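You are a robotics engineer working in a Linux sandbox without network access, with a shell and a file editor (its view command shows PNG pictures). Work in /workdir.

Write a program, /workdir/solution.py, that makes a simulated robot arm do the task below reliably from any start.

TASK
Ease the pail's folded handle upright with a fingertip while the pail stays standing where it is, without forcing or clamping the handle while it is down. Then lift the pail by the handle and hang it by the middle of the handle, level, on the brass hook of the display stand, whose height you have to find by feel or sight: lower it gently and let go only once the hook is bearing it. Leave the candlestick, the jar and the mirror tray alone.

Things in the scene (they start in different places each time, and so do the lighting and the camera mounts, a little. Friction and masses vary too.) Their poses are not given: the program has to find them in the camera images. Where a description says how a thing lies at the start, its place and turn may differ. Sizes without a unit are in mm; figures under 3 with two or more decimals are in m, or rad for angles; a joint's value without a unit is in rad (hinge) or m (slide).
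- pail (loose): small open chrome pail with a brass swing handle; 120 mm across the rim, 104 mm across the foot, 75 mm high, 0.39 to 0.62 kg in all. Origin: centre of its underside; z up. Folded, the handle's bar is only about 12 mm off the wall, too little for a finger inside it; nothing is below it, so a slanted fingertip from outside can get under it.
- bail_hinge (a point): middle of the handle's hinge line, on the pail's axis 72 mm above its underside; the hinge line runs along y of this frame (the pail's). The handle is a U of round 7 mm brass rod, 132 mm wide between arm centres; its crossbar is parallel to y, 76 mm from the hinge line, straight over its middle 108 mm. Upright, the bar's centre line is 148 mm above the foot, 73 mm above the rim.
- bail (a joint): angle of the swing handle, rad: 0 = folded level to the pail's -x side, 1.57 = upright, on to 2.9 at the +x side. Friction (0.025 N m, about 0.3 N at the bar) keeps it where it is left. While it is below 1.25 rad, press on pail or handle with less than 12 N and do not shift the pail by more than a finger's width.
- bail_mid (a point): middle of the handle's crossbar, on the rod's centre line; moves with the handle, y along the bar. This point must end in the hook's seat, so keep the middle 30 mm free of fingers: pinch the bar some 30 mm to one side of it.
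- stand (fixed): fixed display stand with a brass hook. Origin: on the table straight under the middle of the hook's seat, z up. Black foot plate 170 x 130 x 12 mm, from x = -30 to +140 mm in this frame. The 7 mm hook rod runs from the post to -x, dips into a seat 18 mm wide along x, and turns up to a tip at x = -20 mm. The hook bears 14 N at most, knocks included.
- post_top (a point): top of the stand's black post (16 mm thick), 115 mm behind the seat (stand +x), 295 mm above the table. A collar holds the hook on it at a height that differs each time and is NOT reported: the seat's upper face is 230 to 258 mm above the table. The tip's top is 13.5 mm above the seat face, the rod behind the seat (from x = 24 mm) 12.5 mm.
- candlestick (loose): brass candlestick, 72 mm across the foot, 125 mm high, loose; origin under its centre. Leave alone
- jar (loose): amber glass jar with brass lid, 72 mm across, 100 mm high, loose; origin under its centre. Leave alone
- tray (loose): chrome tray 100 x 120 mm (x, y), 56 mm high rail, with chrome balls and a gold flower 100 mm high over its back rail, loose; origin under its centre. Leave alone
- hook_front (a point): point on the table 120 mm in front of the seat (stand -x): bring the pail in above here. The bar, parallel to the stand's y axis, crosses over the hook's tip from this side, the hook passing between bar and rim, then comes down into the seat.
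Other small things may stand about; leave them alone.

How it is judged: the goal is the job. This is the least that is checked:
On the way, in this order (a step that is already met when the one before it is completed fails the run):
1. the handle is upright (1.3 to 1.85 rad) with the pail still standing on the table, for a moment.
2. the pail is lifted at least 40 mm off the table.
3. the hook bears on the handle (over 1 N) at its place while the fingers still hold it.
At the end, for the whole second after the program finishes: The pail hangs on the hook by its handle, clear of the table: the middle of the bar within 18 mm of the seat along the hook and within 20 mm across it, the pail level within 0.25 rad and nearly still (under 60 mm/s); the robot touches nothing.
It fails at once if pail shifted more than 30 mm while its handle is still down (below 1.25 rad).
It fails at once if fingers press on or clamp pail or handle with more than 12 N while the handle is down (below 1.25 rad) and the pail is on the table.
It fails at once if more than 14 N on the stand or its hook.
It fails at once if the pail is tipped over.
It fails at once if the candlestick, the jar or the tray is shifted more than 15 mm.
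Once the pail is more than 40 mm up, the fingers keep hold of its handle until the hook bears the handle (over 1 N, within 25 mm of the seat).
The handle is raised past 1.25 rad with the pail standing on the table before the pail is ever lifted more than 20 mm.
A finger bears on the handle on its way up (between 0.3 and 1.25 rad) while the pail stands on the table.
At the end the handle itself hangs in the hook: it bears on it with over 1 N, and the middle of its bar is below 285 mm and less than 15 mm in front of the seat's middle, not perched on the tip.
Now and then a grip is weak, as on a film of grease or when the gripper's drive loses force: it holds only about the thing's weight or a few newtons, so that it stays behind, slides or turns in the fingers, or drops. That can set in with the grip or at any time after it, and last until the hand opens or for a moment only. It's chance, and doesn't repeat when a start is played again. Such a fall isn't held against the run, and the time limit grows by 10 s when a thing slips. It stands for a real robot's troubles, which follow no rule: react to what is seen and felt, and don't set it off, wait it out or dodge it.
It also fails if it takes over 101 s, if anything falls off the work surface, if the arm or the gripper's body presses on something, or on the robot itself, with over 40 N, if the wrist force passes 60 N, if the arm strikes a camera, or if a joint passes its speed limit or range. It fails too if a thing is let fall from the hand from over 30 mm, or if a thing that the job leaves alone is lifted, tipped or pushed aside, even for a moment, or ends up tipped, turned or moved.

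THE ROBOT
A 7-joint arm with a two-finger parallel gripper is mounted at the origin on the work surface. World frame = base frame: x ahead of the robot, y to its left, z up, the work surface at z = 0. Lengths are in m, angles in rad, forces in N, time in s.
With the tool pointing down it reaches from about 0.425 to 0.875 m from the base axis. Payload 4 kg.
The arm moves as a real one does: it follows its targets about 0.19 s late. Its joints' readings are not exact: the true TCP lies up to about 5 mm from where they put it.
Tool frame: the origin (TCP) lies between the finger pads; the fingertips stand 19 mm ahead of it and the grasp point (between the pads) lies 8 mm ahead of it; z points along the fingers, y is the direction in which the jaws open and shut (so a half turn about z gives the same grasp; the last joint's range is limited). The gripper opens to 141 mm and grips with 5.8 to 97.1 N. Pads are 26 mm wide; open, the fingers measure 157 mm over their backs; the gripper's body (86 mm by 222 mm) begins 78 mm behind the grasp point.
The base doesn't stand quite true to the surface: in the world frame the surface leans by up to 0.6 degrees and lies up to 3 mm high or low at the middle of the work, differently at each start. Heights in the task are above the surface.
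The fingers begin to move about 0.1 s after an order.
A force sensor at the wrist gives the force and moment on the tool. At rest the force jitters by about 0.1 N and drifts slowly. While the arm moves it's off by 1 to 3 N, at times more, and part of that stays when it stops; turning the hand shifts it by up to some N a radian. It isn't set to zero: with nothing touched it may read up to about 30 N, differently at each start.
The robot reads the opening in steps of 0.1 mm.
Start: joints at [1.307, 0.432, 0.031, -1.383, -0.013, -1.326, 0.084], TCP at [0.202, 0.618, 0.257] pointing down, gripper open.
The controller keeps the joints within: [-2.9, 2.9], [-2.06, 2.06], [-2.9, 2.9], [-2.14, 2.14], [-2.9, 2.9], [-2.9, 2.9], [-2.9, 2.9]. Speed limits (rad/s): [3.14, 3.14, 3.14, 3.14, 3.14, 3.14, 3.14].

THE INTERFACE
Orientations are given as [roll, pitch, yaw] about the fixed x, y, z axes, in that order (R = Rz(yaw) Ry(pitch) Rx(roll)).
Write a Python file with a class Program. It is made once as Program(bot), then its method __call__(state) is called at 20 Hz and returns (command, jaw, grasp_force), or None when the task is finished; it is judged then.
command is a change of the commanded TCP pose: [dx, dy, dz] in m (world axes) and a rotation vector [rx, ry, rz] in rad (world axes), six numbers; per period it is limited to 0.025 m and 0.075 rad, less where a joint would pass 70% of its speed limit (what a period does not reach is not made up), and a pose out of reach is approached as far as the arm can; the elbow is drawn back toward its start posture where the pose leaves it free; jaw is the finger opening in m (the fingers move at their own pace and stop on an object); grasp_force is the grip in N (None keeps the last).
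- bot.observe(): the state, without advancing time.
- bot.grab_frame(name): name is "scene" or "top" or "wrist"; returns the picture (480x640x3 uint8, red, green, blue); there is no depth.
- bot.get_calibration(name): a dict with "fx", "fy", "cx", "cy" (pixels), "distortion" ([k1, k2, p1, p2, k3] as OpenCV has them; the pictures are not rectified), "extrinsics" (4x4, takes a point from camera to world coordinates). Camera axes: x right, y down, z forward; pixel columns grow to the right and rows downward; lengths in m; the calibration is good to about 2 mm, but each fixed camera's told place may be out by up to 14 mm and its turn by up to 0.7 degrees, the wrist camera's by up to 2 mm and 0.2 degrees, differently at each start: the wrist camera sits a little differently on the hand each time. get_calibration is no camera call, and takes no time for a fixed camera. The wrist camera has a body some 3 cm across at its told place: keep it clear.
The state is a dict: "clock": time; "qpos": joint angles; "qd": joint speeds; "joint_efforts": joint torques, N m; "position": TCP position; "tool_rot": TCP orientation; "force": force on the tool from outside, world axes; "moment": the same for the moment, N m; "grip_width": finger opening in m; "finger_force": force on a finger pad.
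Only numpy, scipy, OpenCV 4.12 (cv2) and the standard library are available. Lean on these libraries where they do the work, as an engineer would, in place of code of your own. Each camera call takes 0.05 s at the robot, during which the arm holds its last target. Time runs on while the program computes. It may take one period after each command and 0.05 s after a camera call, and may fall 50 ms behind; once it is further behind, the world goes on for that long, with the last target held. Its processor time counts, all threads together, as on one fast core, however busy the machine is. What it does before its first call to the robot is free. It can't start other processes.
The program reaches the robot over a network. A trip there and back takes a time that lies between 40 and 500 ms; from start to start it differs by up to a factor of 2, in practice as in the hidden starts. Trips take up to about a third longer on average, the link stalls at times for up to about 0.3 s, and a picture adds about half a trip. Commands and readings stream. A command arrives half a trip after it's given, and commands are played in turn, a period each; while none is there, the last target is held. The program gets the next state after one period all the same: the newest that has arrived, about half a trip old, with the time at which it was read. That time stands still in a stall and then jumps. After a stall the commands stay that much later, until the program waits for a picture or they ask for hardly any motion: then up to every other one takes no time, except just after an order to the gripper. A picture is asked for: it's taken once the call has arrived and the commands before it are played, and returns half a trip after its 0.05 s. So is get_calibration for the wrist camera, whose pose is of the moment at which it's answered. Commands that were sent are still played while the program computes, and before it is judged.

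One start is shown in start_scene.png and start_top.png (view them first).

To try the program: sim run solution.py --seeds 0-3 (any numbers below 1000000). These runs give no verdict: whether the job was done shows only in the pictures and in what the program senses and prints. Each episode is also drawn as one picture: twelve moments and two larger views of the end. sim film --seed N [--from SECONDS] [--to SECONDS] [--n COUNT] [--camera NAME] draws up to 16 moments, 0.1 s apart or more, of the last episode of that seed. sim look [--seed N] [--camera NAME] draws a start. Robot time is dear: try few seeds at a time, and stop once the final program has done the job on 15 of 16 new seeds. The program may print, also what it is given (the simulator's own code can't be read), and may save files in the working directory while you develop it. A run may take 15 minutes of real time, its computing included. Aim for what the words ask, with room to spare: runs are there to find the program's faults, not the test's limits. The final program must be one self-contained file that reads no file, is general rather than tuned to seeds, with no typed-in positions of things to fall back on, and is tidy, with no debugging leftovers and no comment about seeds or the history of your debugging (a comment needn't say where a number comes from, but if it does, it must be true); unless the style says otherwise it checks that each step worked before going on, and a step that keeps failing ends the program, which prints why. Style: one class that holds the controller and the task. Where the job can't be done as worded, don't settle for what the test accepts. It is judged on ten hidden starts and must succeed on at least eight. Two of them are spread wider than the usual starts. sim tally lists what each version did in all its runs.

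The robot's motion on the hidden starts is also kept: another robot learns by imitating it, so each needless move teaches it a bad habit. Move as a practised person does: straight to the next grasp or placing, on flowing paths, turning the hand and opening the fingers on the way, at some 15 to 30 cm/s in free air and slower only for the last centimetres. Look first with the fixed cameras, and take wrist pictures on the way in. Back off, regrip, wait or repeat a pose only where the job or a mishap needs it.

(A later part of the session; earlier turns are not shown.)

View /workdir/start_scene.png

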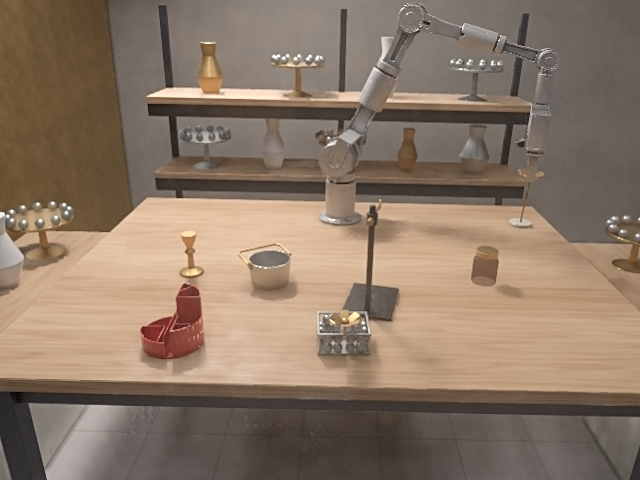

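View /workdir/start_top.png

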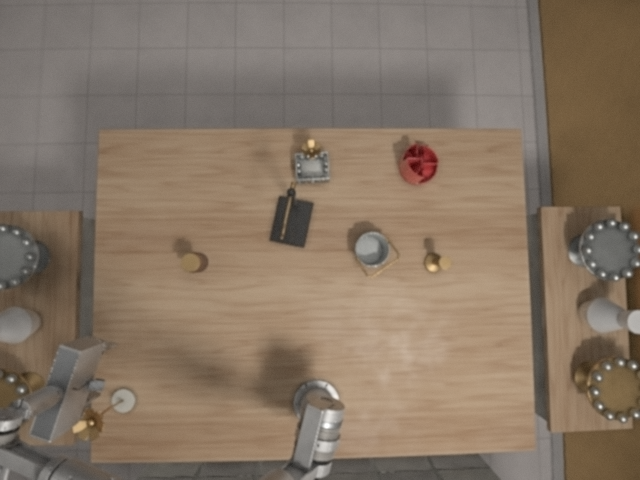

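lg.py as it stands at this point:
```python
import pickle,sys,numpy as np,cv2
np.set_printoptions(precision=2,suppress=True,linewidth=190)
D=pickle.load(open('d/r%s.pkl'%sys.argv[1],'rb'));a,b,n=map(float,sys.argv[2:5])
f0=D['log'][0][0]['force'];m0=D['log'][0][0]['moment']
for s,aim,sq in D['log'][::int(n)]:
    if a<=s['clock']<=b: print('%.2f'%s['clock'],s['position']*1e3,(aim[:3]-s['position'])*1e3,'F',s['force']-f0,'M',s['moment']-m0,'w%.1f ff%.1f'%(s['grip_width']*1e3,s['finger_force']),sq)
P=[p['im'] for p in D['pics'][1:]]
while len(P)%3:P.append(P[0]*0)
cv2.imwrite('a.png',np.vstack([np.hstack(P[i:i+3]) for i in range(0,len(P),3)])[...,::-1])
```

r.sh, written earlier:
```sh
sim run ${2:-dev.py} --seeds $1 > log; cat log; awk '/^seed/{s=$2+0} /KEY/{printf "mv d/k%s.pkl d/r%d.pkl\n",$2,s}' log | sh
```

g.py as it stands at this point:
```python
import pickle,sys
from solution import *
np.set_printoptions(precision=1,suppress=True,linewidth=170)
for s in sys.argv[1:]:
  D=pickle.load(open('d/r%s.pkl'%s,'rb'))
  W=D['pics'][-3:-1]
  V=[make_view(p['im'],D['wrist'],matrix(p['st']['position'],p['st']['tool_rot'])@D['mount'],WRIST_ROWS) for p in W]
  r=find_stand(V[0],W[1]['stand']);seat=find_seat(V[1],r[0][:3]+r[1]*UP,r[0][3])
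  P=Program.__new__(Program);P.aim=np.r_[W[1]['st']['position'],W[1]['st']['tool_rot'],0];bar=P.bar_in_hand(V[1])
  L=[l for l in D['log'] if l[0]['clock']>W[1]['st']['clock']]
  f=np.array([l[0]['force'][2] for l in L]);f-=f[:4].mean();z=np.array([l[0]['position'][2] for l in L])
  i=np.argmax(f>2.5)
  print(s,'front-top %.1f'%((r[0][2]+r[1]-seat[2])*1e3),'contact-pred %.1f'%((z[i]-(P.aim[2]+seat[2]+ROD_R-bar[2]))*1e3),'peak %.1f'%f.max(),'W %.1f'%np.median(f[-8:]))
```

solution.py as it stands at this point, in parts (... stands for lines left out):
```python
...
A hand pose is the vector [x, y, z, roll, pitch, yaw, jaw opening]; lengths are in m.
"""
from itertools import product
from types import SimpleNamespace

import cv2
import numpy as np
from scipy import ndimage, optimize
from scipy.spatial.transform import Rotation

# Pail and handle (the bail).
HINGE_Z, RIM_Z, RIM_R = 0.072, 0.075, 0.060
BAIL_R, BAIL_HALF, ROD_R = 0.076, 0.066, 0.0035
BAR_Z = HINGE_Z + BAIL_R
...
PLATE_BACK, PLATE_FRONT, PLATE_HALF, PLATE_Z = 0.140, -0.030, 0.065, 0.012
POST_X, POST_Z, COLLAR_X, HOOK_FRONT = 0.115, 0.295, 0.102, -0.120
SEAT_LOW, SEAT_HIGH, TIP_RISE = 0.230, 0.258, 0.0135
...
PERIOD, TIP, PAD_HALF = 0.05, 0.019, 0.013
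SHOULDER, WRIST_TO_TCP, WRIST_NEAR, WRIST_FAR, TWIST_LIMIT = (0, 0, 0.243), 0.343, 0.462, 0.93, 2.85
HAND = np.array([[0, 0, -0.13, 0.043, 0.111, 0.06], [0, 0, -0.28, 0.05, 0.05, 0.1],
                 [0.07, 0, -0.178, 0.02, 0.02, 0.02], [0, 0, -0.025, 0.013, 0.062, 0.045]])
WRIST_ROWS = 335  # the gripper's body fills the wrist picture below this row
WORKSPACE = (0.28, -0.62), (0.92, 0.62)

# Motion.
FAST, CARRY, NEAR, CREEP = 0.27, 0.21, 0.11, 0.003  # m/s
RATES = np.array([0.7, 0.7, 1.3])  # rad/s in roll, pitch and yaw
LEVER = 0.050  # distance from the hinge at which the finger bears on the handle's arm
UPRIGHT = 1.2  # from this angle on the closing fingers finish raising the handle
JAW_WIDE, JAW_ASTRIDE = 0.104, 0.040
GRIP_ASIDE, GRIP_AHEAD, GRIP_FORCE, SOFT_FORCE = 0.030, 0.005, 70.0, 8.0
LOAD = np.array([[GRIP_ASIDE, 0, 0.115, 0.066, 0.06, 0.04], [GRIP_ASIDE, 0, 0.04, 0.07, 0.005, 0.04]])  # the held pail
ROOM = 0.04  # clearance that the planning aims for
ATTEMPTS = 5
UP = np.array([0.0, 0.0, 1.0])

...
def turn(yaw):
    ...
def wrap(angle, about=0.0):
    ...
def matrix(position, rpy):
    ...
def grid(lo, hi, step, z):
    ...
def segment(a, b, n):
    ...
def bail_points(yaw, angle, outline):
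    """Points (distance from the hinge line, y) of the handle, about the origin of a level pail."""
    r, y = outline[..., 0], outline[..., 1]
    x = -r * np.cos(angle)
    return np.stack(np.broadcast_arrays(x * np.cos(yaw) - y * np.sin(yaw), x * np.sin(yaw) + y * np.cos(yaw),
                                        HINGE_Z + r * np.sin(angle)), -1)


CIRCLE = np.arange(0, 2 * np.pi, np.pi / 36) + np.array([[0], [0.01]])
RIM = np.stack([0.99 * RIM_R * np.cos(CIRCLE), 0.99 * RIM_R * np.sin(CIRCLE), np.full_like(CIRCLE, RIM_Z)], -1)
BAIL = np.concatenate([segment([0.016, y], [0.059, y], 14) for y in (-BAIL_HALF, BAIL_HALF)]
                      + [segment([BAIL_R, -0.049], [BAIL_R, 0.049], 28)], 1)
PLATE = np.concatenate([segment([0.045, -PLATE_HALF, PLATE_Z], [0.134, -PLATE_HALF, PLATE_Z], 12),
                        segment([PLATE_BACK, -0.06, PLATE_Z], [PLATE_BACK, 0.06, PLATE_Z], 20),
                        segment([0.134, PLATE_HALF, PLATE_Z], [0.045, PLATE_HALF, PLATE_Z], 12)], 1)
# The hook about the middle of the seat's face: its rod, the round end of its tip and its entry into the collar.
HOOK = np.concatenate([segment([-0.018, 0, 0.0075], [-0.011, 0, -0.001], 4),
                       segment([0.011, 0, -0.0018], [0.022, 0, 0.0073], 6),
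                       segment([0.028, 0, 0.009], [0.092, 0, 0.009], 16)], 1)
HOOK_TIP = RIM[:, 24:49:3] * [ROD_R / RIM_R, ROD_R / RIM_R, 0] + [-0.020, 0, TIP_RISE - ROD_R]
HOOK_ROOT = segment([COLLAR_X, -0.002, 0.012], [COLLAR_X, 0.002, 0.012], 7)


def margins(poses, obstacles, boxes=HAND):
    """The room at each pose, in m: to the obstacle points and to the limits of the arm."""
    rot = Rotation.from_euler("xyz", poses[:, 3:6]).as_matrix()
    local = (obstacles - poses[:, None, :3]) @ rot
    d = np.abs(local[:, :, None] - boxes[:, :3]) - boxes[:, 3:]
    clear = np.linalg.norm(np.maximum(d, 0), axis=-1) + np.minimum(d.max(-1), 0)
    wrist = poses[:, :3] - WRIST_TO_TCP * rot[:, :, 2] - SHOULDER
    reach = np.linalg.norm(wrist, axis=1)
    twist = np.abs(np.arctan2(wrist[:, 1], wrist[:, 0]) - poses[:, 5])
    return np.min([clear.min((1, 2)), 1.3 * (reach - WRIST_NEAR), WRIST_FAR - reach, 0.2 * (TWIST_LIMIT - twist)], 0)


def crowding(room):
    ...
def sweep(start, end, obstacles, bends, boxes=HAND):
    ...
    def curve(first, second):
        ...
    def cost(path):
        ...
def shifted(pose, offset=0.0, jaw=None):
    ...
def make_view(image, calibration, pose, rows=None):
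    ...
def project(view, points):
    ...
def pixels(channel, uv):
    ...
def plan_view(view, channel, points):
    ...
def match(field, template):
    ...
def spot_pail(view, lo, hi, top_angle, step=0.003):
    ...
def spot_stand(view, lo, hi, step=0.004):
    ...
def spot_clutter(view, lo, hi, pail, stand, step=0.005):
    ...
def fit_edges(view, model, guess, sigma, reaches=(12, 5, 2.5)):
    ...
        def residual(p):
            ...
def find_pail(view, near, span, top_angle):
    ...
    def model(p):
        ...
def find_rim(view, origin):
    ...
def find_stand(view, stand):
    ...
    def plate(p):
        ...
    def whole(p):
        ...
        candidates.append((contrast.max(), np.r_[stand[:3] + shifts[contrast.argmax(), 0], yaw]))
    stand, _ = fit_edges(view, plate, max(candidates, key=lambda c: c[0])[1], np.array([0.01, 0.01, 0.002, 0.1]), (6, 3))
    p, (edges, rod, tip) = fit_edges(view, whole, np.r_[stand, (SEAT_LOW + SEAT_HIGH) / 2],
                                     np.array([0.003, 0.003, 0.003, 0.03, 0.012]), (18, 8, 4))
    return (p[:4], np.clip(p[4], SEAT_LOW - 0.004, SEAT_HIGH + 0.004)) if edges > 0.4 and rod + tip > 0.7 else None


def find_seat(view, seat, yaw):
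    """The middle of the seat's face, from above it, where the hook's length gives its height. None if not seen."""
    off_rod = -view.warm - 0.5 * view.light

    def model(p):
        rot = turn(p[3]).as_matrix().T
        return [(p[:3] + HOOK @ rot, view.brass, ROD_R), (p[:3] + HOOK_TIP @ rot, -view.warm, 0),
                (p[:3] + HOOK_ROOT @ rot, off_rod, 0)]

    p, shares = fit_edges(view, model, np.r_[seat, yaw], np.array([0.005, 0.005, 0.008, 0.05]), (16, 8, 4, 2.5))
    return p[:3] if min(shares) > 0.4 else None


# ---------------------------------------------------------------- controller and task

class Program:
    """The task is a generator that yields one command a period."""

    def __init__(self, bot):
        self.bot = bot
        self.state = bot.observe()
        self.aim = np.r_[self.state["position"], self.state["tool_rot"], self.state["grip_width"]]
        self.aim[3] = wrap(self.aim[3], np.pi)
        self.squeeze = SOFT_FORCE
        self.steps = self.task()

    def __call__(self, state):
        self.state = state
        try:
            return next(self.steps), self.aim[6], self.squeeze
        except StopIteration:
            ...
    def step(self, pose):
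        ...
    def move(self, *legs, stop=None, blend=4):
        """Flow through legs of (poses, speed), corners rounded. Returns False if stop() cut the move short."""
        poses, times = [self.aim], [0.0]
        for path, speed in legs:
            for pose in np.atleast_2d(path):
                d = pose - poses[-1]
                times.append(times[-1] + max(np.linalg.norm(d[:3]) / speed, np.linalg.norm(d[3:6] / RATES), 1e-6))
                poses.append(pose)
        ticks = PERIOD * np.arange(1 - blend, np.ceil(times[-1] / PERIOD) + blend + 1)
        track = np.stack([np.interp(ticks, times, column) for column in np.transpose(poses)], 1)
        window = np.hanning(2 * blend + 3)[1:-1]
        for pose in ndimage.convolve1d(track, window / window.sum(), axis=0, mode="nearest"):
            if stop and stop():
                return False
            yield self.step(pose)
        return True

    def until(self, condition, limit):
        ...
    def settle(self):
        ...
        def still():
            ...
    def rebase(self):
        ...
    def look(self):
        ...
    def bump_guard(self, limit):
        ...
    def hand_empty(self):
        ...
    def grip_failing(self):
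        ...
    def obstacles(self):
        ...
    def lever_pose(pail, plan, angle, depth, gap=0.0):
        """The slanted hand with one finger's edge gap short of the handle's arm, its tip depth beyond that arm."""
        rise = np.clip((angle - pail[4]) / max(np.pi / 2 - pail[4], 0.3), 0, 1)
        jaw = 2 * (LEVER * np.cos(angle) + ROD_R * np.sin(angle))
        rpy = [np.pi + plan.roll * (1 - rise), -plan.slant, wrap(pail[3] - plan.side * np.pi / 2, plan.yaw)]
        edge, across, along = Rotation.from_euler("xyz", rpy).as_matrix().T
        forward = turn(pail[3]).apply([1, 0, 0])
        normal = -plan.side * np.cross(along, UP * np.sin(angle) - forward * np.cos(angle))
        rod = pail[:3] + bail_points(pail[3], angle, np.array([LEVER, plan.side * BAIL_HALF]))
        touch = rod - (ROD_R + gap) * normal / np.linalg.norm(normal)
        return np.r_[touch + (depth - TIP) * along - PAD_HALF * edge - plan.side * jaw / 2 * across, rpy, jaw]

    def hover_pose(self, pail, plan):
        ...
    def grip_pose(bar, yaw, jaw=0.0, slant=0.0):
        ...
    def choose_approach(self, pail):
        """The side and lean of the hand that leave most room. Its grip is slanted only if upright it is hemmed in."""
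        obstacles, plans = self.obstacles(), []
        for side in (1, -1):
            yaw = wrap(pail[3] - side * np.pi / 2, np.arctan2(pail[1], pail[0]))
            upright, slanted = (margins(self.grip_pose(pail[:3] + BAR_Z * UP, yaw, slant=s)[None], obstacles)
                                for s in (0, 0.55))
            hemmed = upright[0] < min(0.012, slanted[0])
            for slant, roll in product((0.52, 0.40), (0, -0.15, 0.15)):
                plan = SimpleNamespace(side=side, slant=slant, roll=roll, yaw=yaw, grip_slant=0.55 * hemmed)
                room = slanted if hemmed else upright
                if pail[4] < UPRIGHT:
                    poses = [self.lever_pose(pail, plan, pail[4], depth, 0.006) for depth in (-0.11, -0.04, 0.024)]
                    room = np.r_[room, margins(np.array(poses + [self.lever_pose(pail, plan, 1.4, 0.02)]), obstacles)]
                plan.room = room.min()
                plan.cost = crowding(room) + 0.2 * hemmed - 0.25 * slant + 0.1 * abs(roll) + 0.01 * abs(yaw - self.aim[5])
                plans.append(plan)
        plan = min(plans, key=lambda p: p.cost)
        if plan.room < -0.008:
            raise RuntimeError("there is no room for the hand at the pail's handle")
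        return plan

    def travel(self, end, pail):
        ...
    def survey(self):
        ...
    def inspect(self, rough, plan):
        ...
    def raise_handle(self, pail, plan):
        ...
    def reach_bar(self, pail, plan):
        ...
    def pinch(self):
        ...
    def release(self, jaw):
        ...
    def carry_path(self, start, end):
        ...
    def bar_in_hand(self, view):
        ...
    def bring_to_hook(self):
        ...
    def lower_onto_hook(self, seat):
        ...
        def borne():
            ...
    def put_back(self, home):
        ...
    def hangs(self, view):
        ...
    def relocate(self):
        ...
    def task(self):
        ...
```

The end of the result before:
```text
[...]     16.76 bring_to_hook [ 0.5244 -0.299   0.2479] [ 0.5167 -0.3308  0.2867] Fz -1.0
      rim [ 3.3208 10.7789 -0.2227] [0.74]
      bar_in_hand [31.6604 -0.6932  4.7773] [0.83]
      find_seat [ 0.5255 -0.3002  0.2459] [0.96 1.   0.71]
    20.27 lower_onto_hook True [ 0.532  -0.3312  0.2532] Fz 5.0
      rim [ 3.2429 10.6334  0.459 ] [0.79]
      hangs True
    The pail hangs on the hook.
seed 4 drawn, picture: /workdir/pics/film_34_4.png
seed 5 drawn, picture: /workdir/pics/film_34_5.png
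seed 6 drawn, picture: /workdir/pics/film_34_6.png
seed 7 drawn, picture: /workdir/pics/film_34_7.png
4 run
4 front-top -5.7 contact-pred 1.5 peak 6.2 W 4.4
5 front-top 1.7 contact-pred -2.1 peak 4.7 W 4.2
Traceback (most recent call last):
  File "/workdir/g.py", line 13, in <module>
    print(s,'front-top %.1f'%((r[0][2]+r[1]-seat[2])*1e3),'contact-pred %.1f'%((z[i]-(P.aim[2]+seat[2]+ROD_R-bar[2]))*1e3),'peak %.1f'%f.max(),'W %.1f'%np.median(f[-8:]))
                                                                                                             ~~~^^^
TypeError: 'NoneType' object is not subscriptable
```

```bash
cd /workdir; cat dev.py > dev2.py; cat >> dev2.py <<'E'
def raise_handle(self,pail,plan):
    def chk(t):
        v=yield from self.look()
        def model(p): return [(p[:3] + RIM, v.warm, 0), (p[:3] + bail_points(p[3], p[4], BAIL), v.brass, ROD_R)]
        x,g=fit_edges(v,model,np.r_[pail[:4],t],np.array([.01,.01,.002,.2,.3]),(25,10,4,2.5));SH.clear()
        print('CHK',t,turn(-pail[3]).apply(x[:3]-pail[:3])*1e3,x[3]-pail[3],x[4],g)
    depths, angles = np.linspace(0.024, 0.018, 14), np.linspace(pail[4], 1.48, 14)
    arc = [self.lever_pose(pail, plan, angle, depth) for angle, depth in zip(angles, depths)]
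    above, under = (self.lever_pose(pail, plan, pail[4], depth, 0.006) for depth in (-0.035, 0.026))
    grip = self.grip_pose(pail[:3] + BAR_Z * UP, arc[-1][5], JAW_ASTRIDE, plan.grip_slant)
    top, free = shifted(arc[-1], 0.004 * UP), shifted(arc[-1], 0.010 * UP, JAW_ASTRIDE)
    yield from self.move((above,.17),(under,.08),blend=3); yield from chk(pail[4])
    for a,b in((0,4),(4,8),(8,14)):
        yield from self.move((arc[a:b],.05),blend=3); yield from chk(angles[b-1])
    yield from self.move(([top, free], 0.03), (free + 0.8 * (grip - free), NEAR), (grip, 0.035),blend=3); yield from chk(1.5)
    yield from self.pinch(); yield from chk(1.57)
    raise RuntimeError('dev')
Base.raise_handle=raise_handle
E
cp d/r7.pkl d/keep7.pkl; sh r.sh 7 dev2.py | grep -E "CHK|find_pail"; python3 lg.py 7 0 0 1;  cp d/keep7.pkl d/r7.pkl; cp a.png b.png
cat > g2.py <<'E'
import pickle,sys
from solution import *
O=[]
g=lambda a,k:np.dstack([np.clip(128+k*(a-np.median(a[:270])),0,255).astype(np.uint8)]*3)
for s in sys.argv[1:]:
  D=pickle.load(open('d/r%s.pkl'%s,'rb'))
  W=[p for p in D['pics'] if p['name']=='wrist' and p['st']['grip_width']<.01][-1]
  v=make_view(W['im'],D['wrist'],None,WRIST_ROWS)
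  sl=np.s_[180:260,500:620] if W['aim'][5]>0 else np.s_[180:260,30:150]
  O.append(np.vstack([a[sl] for a in (W['im'],g(v.brass,400),g(v.warm,200),g(v.light,70))]))
cv2.imwrite('a.png',cv2.resize(np.hstack(O)[...,::-1],None,fx=2,fy=2))
E
python3 g2.py 0 1 2 3 4 5 6 7
```

View /workdir/a.png

View /workdir/b.png

```text
      find_pail [ 0.5941  0.2385  0.0016 -0.2709  0.0834] [0.94 1.  ]
    CHK 0.08337629104645367 [-0.0611  0.5468  0.4281] 0.004778257717574508 0.07291501349886952 [np.float64(0.7638888888888888), np.float64(0.6964285714285714)]
    CHK 0.4056740700357336 [1.2197 2.1104 1.2244] 0.003123555036691872 0.3257343712938848 [np.float64(0.9166666666666666), np.float64(0.6785714285714286)]
    CHK 0.8354044420214402 [3.2263 3.8121 1.0427] 0.030905462820442653 0.620151468305581 [np.float64(0.9444444444444444), np.float64(0.5178571428571429)]
    CHK 1.48 [8.7157 8.791  0.9285] -0.008363689088784654 1.2352726768870952 [np.float64(0.8194444444444444), np.float64(0.05357142857142857)]
    CHK 1.5 [12.4712 11.8153 -0.725 ] 0.1623182478052946 1.1037280932818414 [np.float64(0.5416666666666666), np.float64(0.5357142857142857)]
    CHK 1.57 [ 4.0934  6.5924 25.6924] -0.00921730146538663 1.5303090260450634 [np.float64(0.06944444444444445), np.float64(0.30357142857142855)]
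0.00 [201.16 616.79 251.96] [ 0.06 -0.08 -0.  ] F [0. 0. 0.] M [0. 0. 0.] w140.5 ff0.0 8.0
```

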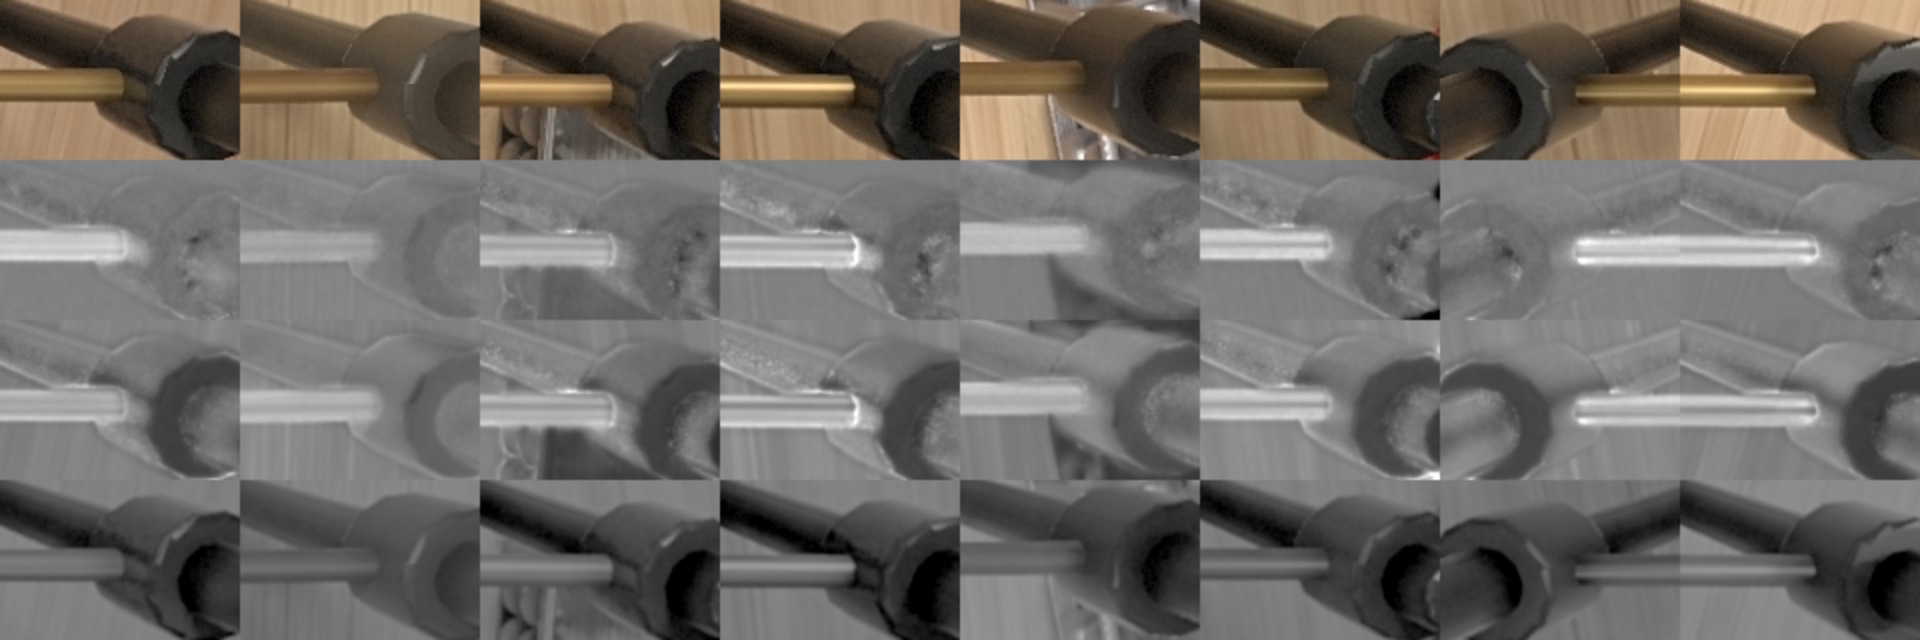

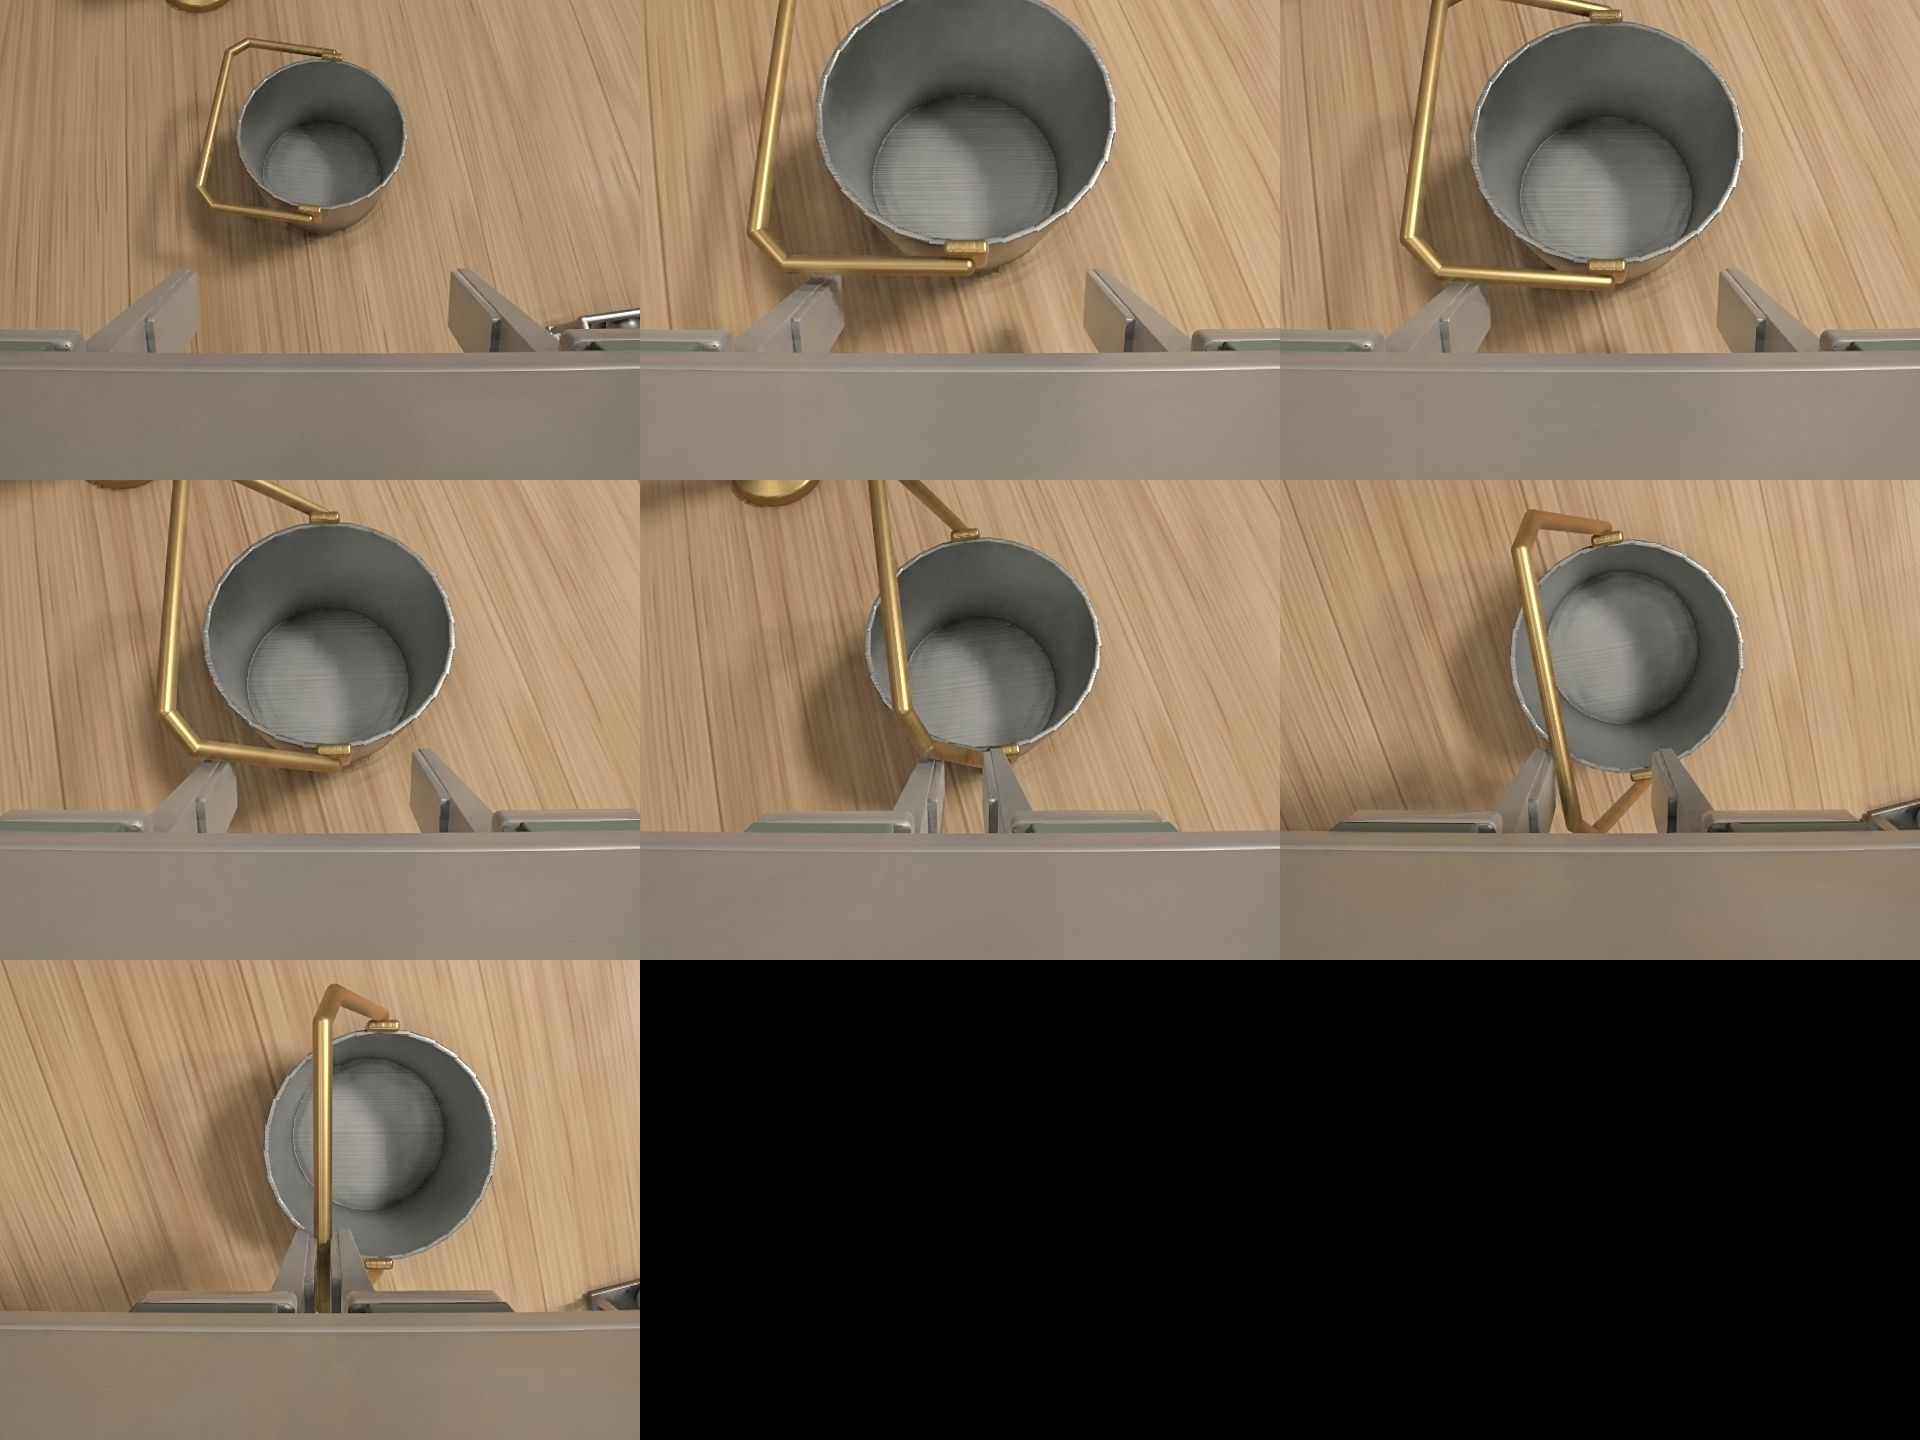

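```bash
cd /workdir; python3 - <<'E'
s=open('solution.py').read()
def rep(a,b):
    global s
    assert s.count(a)==1,a
    s=s.replace(a,b)
def between(a,b,new):
    global s
    i=s.index(a);j=s.index(b,i) if b else len(s)
    s=s[:i]+new+s[j:]
rep("from scipy import ndimage, optimize","from scipy import ndimage, optimize, signal")
between("HOOK_TIP =","\n\ndef margins","""TIP_CENTRE = np.array([-0.020, 0, TIP_RISE - ROD_R])
HOOK_TIP = TIP_CENTRE + RIM[:, 24:49:3] * [ROD_R / RIM_R, ROD_R / RIM_R, 0]
""")
rep("its rod, the round end of its tip and its entry into the collar.","its rod and the round end of its tip.")
between("def find_seat","# ---------------------------------------------------------------- controller",'''def find_seat(view, seat, yaw):
    """The middle of the seat's face, from above it. None if not seen.

    The hook's apparent length, from its tip to where the even rod enters the collar, gives its distance.
    """
    off_brass = -view.warm

    def model(p):
        rot = turn(p[3]).as_matrix().T
        return [(p[:3] + HOOK @ rot, view.brass, ROD_R), (p[:3] + HOOK_TIP @ rot, off_brass, 0)]

    p, shares = fit_edges(view, model, np.r_[seat, yaw], np.array([0.005, 0.005, 0.0003, 0.05]), (16, 8, 4, 2.5))
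    rot = turn(p[3]).as_matrix().T
    strip = grid([COLLAR_X - 0.012, -0.0016], [COLLAR_X + 0.012, 0.0017], 0.0002, 0.012)
    uv = project(view, p[:3] + strip @ rot)
    change = np.hypot(*(ndimage.gaussian_filter1d(np.nan_to_num(pixels(c, uv)), 2, axis=0, order=1).mean(1).clip(max=0)
                        for c in (view.light, 0.7 * view.warm)))
    peaks, _ = signal.find_peaks(change, height=max(0.3 * change.max(), 0.006))
    if min(shares) < 0.4 or not len(peaks):
        return None
    scale = (COLLAR_X - TIP_CENTRE[0]) / (strip[peaks[0], 0, 0] - TIP_CENTRE[0])
    camera, tip = view.pose[:3, 3], p[:3] + TIP_CENTRE @ rot
    return camera + scale * (tip - camera) - TIP_CENTRE @ rot


''')
rep("LEVER = 0.050  # distance from the hinge at which the finger bears on the handle's arm","""# The finger bears on the handle's arm ever farther from the hinge, so that the pad's friction draws the handle
# up instead of pushing the pail along: (handle angles, distances from the hinge).
LEVER = (0.0, 0.35, 0.9, 1.57), (0.046, 0.048, 0.055, 0.061)
JAW_DELAY = 3  # periods by which the fingers would otherwise run ahead of the arm""")
rep("        jaw = 2 * (LEVER * np.cos","        lever = np.interp(angle, *LEVER)\n        jaw = 2 * (lever * np.cos")
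rep("np.array([LEVER, plan","np.array([lever, plan")
rep("JAW_WIDE, JAW_ASTRIDE = 0.104","JAW_WIDE, JAW_ASTRIDE = 0.100")
rep("""        window = np.hanning""","""        track[:, 6] = np.interp(ticks - JAW_DELAY * PERIOD, times, np.array(poses)[:, 6])
        track[-1, 6] = poses[-1][6]
        window = np.hanning""")
between("        depths, angles = np.linspace","        grip = self.grip_pose(pail[:3] + BAR_Z * UP, arc","""        depths, angles = np.linspace(0.030, 0.022, 14), np.linspace(pail[4], 1.50, 14)
        arc = [self.lever_pose(pail, plan, angle, depth, -0.001) for angle, depth in zip(angles, depths)]
        above, under = (self.lever_pose(pail, plan, pail[4], depth, 0.006) for depth in (-0.035, 0.037))
""")
rep("(-0.11, -0.04, 0.024)","(-0.11, -0.04, 0.032)")
rep("top, free = shifted(arc[-1], 0.004 * UP), shifted(arc[-1], 0.010 * UP, JAW_ASTRIDE)","top, free = shifted(arc[-1], 0.002 * UP), shifted(arc[-1], 0.007 * UP, JAW_ASTRIDE)")
rep("([top, free], 0.03)","([top, free], 0.02)")
open('solution.py','w').write(s)
E
cp dev.py dev2.py; cat >> dev2.py <<'E'
rh=Base.raise_handle
def raise_handle(self,pail,plan):
    yield from rh(self,pail,plan)
    v=yield from self.look()
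    def model(p): return [(p[:3] + RIM, v.warm, 0), (p[:3] + bail_points(p[3], p[4], BAIL), v.warm, ROD_R)]
    x,g=fit_edges(v,model,np.r_[pail[:4],1.5],np.array([.01,.01,.002,.2,.3]),(40,20,10,4,2.5));SH.clear()
    print('CHK',turn(-pail[3]).apply(x[:3]-pail[:3])*1e3*[1,plan.side,1],x[3]-pail[3],x[4],np.array(g))
    raise RuntimeError('dev')
Base.raise_handle=raise_handle
E
sed -i "s/W=D\['pics'\]\[-3:-1\]/W=[p for p in D['pics'] if p['name']=='wrist' and p['st']['grip_width']<.01][-2:]/" g.py
python3 g.py 0 1 2 3 4 5 6 7; mkdir -p d/old; cp d/r?.pkl d/old; sh r.sh 4-7 dev2.py | grep -E "CHK|seed.*ran"; python3 lg.py 7 6.3 10 2 | cut -c1-150
```

```text
0 front-top -1.1 contact-pred -1.5 peak 8.4 W 5.5
1 front-top -2.3 contact-pred 0.0 peak 7.3 W 6.6
2 front-top 2.4 contact-pred -1.1 peak 6.4 W 6.0
3 front-top -2.4 contact-pred -0.8 peak 5.6 W 4.7
4 front-top -0.7 contact-pred 6.5 peak 6.2 W 4.4
5 front-top 2.4 contact-pred -1.4 peak 4.7 W 4.2
6 front-top -9.4 contact-pred -11.5 peak 6.4 W 5.5
7 front-top 3.1 contact-pred 0.3 peak 6.6 W 3.9
seed 4: ran (13.19 s, 0.23 s of it while the program computed)
    CHK [ 4.1622 -4.0348  0.0464] 0.06574529754513377 1.3209809681784044 [0.75   0.6429]
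seed 5: ran (11.4 s, 0.28 s of it while the program computed)
    CHK [ 4.4861 -3.6839 -0.9798] 0.0669638339944324 1.3515906736146306 [0.7778 0.5536]
seed 6: ran (12.22 s, 0.27 s of it while the program computed)
    CHK [-0.4002 -3.6787  0.0364] 0.027986885168387515 1.4858855556476245 [0.8472 0.5536]
seed 7: ran (11.9 s, 0.28 s of it while the program computed)
    CHK [ 6.9141 -6.9127  1.1135] 0.13165786052092626 1.2061432925149147 [0.8056 0.7679]
6.38 [566.77 135.65 104.26] [  3.19  15.7  -29.26] F [-0.57 -1.08  0.29] M [-0.6   0.23 -0.03] w93.3 ff0.0 8.0
6.47 [567.5  139.57  96.67] [  3.52  15.61 -28.62] F [-0.28 -0.63  0.6 ] M [-0.6   0.21 -0.03] w93.2 ff0.0 8.0
6.56 [568.27 143.39  89.55] [  3.8   15.62 -28.44] F [-0.73 -0.8   0.79] M [-0.6   0.22 -0.02] w93.2 ff0.0 8.0
6.67 [569.26 147.79  81.52] [  3.81  14.76 -26.34] F [-0.58 -1.08  1.12] M [-0.6   0.22 -0.05] w93.2 ff0.0 8.0
6.78 [570.24 151.96  74.  ] [  3.53  12.94 -20.63] F [-0.56 -2.2   0.64] M [-0.58  0.2  -0.05] w93.2 ff0.0 8.0
6.88 [571.24 155.74  67.17] [  2.94  10.31 -11.47] F [-0.32 -1.85  0.29] M [-0.59  0.2  -0.03] w93.2 ff0.0 8.0
6.97 [572.12 159.46  60.67] [ 2.37  7.28 -1.58] F [-0.99 -1.52  1.32] M [-0.6   0.22 -0.05] w93.2 ff0.0 8.0
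7.08 [572.8  162.58  56.21] [1.89 4.4  6.33] F [-0.68 -1.13  0.03] M [-0.6   0.22 -0.06] w93.2 ff0.0 8.0
7.17 [573.21 164.77  55.17] [ 1.6   2.08 10.85] F [-0.47 -1.13  0.5 ] M [-0.6   0.2  -0.05] w93.2 ff0.0 8.0
7.28 [572.76 166.24  55.1 ] [ 2.14  0.37 14.62] F [-0.3  -0.9   0.64] M [-0.59  0.23 -0.03] w93.2 ff0.0 8.0
7.38 [572.13 166.34  55.95] [ 2.87  0.01 18.42] F [-0.89 -1.09  0.04] M [-0.63  0.25 -0.03] w93.2 ff0.0 8.0
7.47 [572.67 166.66  59.54] [ 2.44 -0.62 20.49] F [-0.19 -1.48 -0.  ] M [-0.59  0.21 -0.05] w93.3 ff0.0 8.0
7.58 [573.32 166.54  64.31] [ 1.89 -0.8  21.71] F [-0.79 -1.44 -0.56] M [-0.75  0.28  0.03] w93.5 ff0.4 8.0
7.67 [573.95 166.46  68.78] [ 1.32 -1.   23.23] F [-0.47 -0.74 -1.18] M [-0.77  0.25 -0.01] w93.5 ff0.4 8.0
7.78 [574.64 166.4   74.76] [ 0.66 -1.2  23.24] F [ 0.12 -1.34 -0.91] M [-0.76  0.19 -0.04] w93.2 ff0.3 8.0
7.87 [574.87 166.58  80.18] [ 0.41 -1.6  23.82] F [ 0.09 -0.8  -0.2 ] M [-0.78  0.21 -0.01] w92.4 ff0.5 8.0
7.97 [574.99 166.81  86.72] [ 0.22 -2.   23.28] F [-0.71 -1.57  0.28] M [-0.77  0.18 -0.03] w90.8 ff0.4 8.0
8.04 [574.95 166.86  90.71] [ 0.13 -2.12 25.27] F [-0.54 -1.4  -0.41] M [-0.76  0.23 -0.02] w89.2 ff0.4 8.0
8.17 [575.06 166.19  98.18] [-0.1  -1.37 23.28] F [-1.33 -1.41 -1.54] M [-0.78  0.24 -0.  ] w84.5 ff0.4 8.0
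8.27 [575.08 165.58 104.14] [-0.19 -0.67 21.15] F [-0.21 -1.85 -0.68] M [-0.8   0.25 -0.  ] w79.0 ff0.4 8.0
8.38 [575.   165.19 110.6 ] [-0.12 -0.25 17.03] F [-0.66 -1.73 -1.89] M [-0.79  0.24 -0.  ] w70.9 ff0.4 8.0
8.47 [574.91 165.05 116.38] [ 0.02  0.09 13.28] F [-1.28 -1.2  -0.7 ] M [-0.78  0.28  0.01] w60.6 ff0.4 8.0
8.57 [574.89 165.06 121.35] [ 0.51  1.94 10.65] F [-0.68 -1.08  0.05] M [-0.72  0.28  0.01] w47.5 ff0.3 8.0
8.66 [574.96 164.86 124.45] [ 1.6   6.73 10.39] F [-0.47 -1.26 -0.22] M [-0.68  0.27 -0.01] w35.7 ff0.2 8.0
8.78 [575.07 164.31 127.54] [ 2.98 13.21 10.38] F [-0.67 -1.71  0.25] M [-0.64  0.25 -0.  ] w21.7 ff0.2 8.0
8.88 [575.83 162.74 129.73] [ 3.75 20.8  11.29] F [-0.22 -1.27  0.15] M [-0.56  0.23 -0.01] w24.0 ff0.0 8.0
8.97 [577.41 160.11 131.81] [ 3.69 29.45 12.31] F [ 0.34 -3.11  0.13] M [-0.78  0.17 -0.09] w31.5 ff0.0 8.0
9.07 [577.27 166.9  134.77] [ 5.32 28.55 12.38] F [ 0.07 -1.03 -0.22] M [-0.56  0.14 -0.06] w37.6 ff0.0 8.0
9.17 [576.89 175.75 139.38] [ 6.97 24.72 10.35] F [ 1.74 -1.48 -1.14] M [-0.47  0.14 -0.05] w39.6 ff0.0 8.0
9.28 [577.55 186.23 143.97] [ 7.24 17.92  7.66] F [-0.41 -1.04 -1.62] M [-0.4   0.16 -0.03] w40.0 ff0.0 8.0
9.38 [578.68 193.54 147.29] [ 6.85 13.53  5.85] F [-0.85 -0.27  0.29] M [-0.31  0.09 -0.02] w40.0 ff0.0 8.0
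9.47 [580.14 199.14 150.2 ] [5.88 9.86 3.93] F [-0.59 -0.63 -0.99] M [-0.19  0.08 -0.02] w40.0 ff0.0 8.0
9.57 [581.35 204.06 152.68] [4.82 5.56 1.76] F [ 0.1   1.07 -0.35] M [-0.13  0.04 -0.02] w40.0 ff0.0 8.0
9.67 [582.29 207.38 154.53] [ 3.89  2.27 -0.07] F [-0.16  0.55 -0.05] M [-0.07  0.02 -0.  ] w40.0 ff0.0 8.0
9.77 [583.08 210.26 156.08] [ 3.1  -0.62 -1.62] F [ 0.06  0.33 -0.52] M [-0.01  0.02  0.01] w40.0 ff0.0 8.0
9.88 [584.53 211.45 156.44] [ 1.65 -1.8  -1.98] F [ 0.33  0.43 -0.16] M [ 0.01  0.02 -0.02] w40.0 ff0.0 8.0
9.97 [586.02 211.17 155.92] [ 0.15 -1.53 -1.46] F [ 0.24 -0.06 -0.24] M [ 0.01 -0.   -0.02] w40.0 ff0.0 8.0
```

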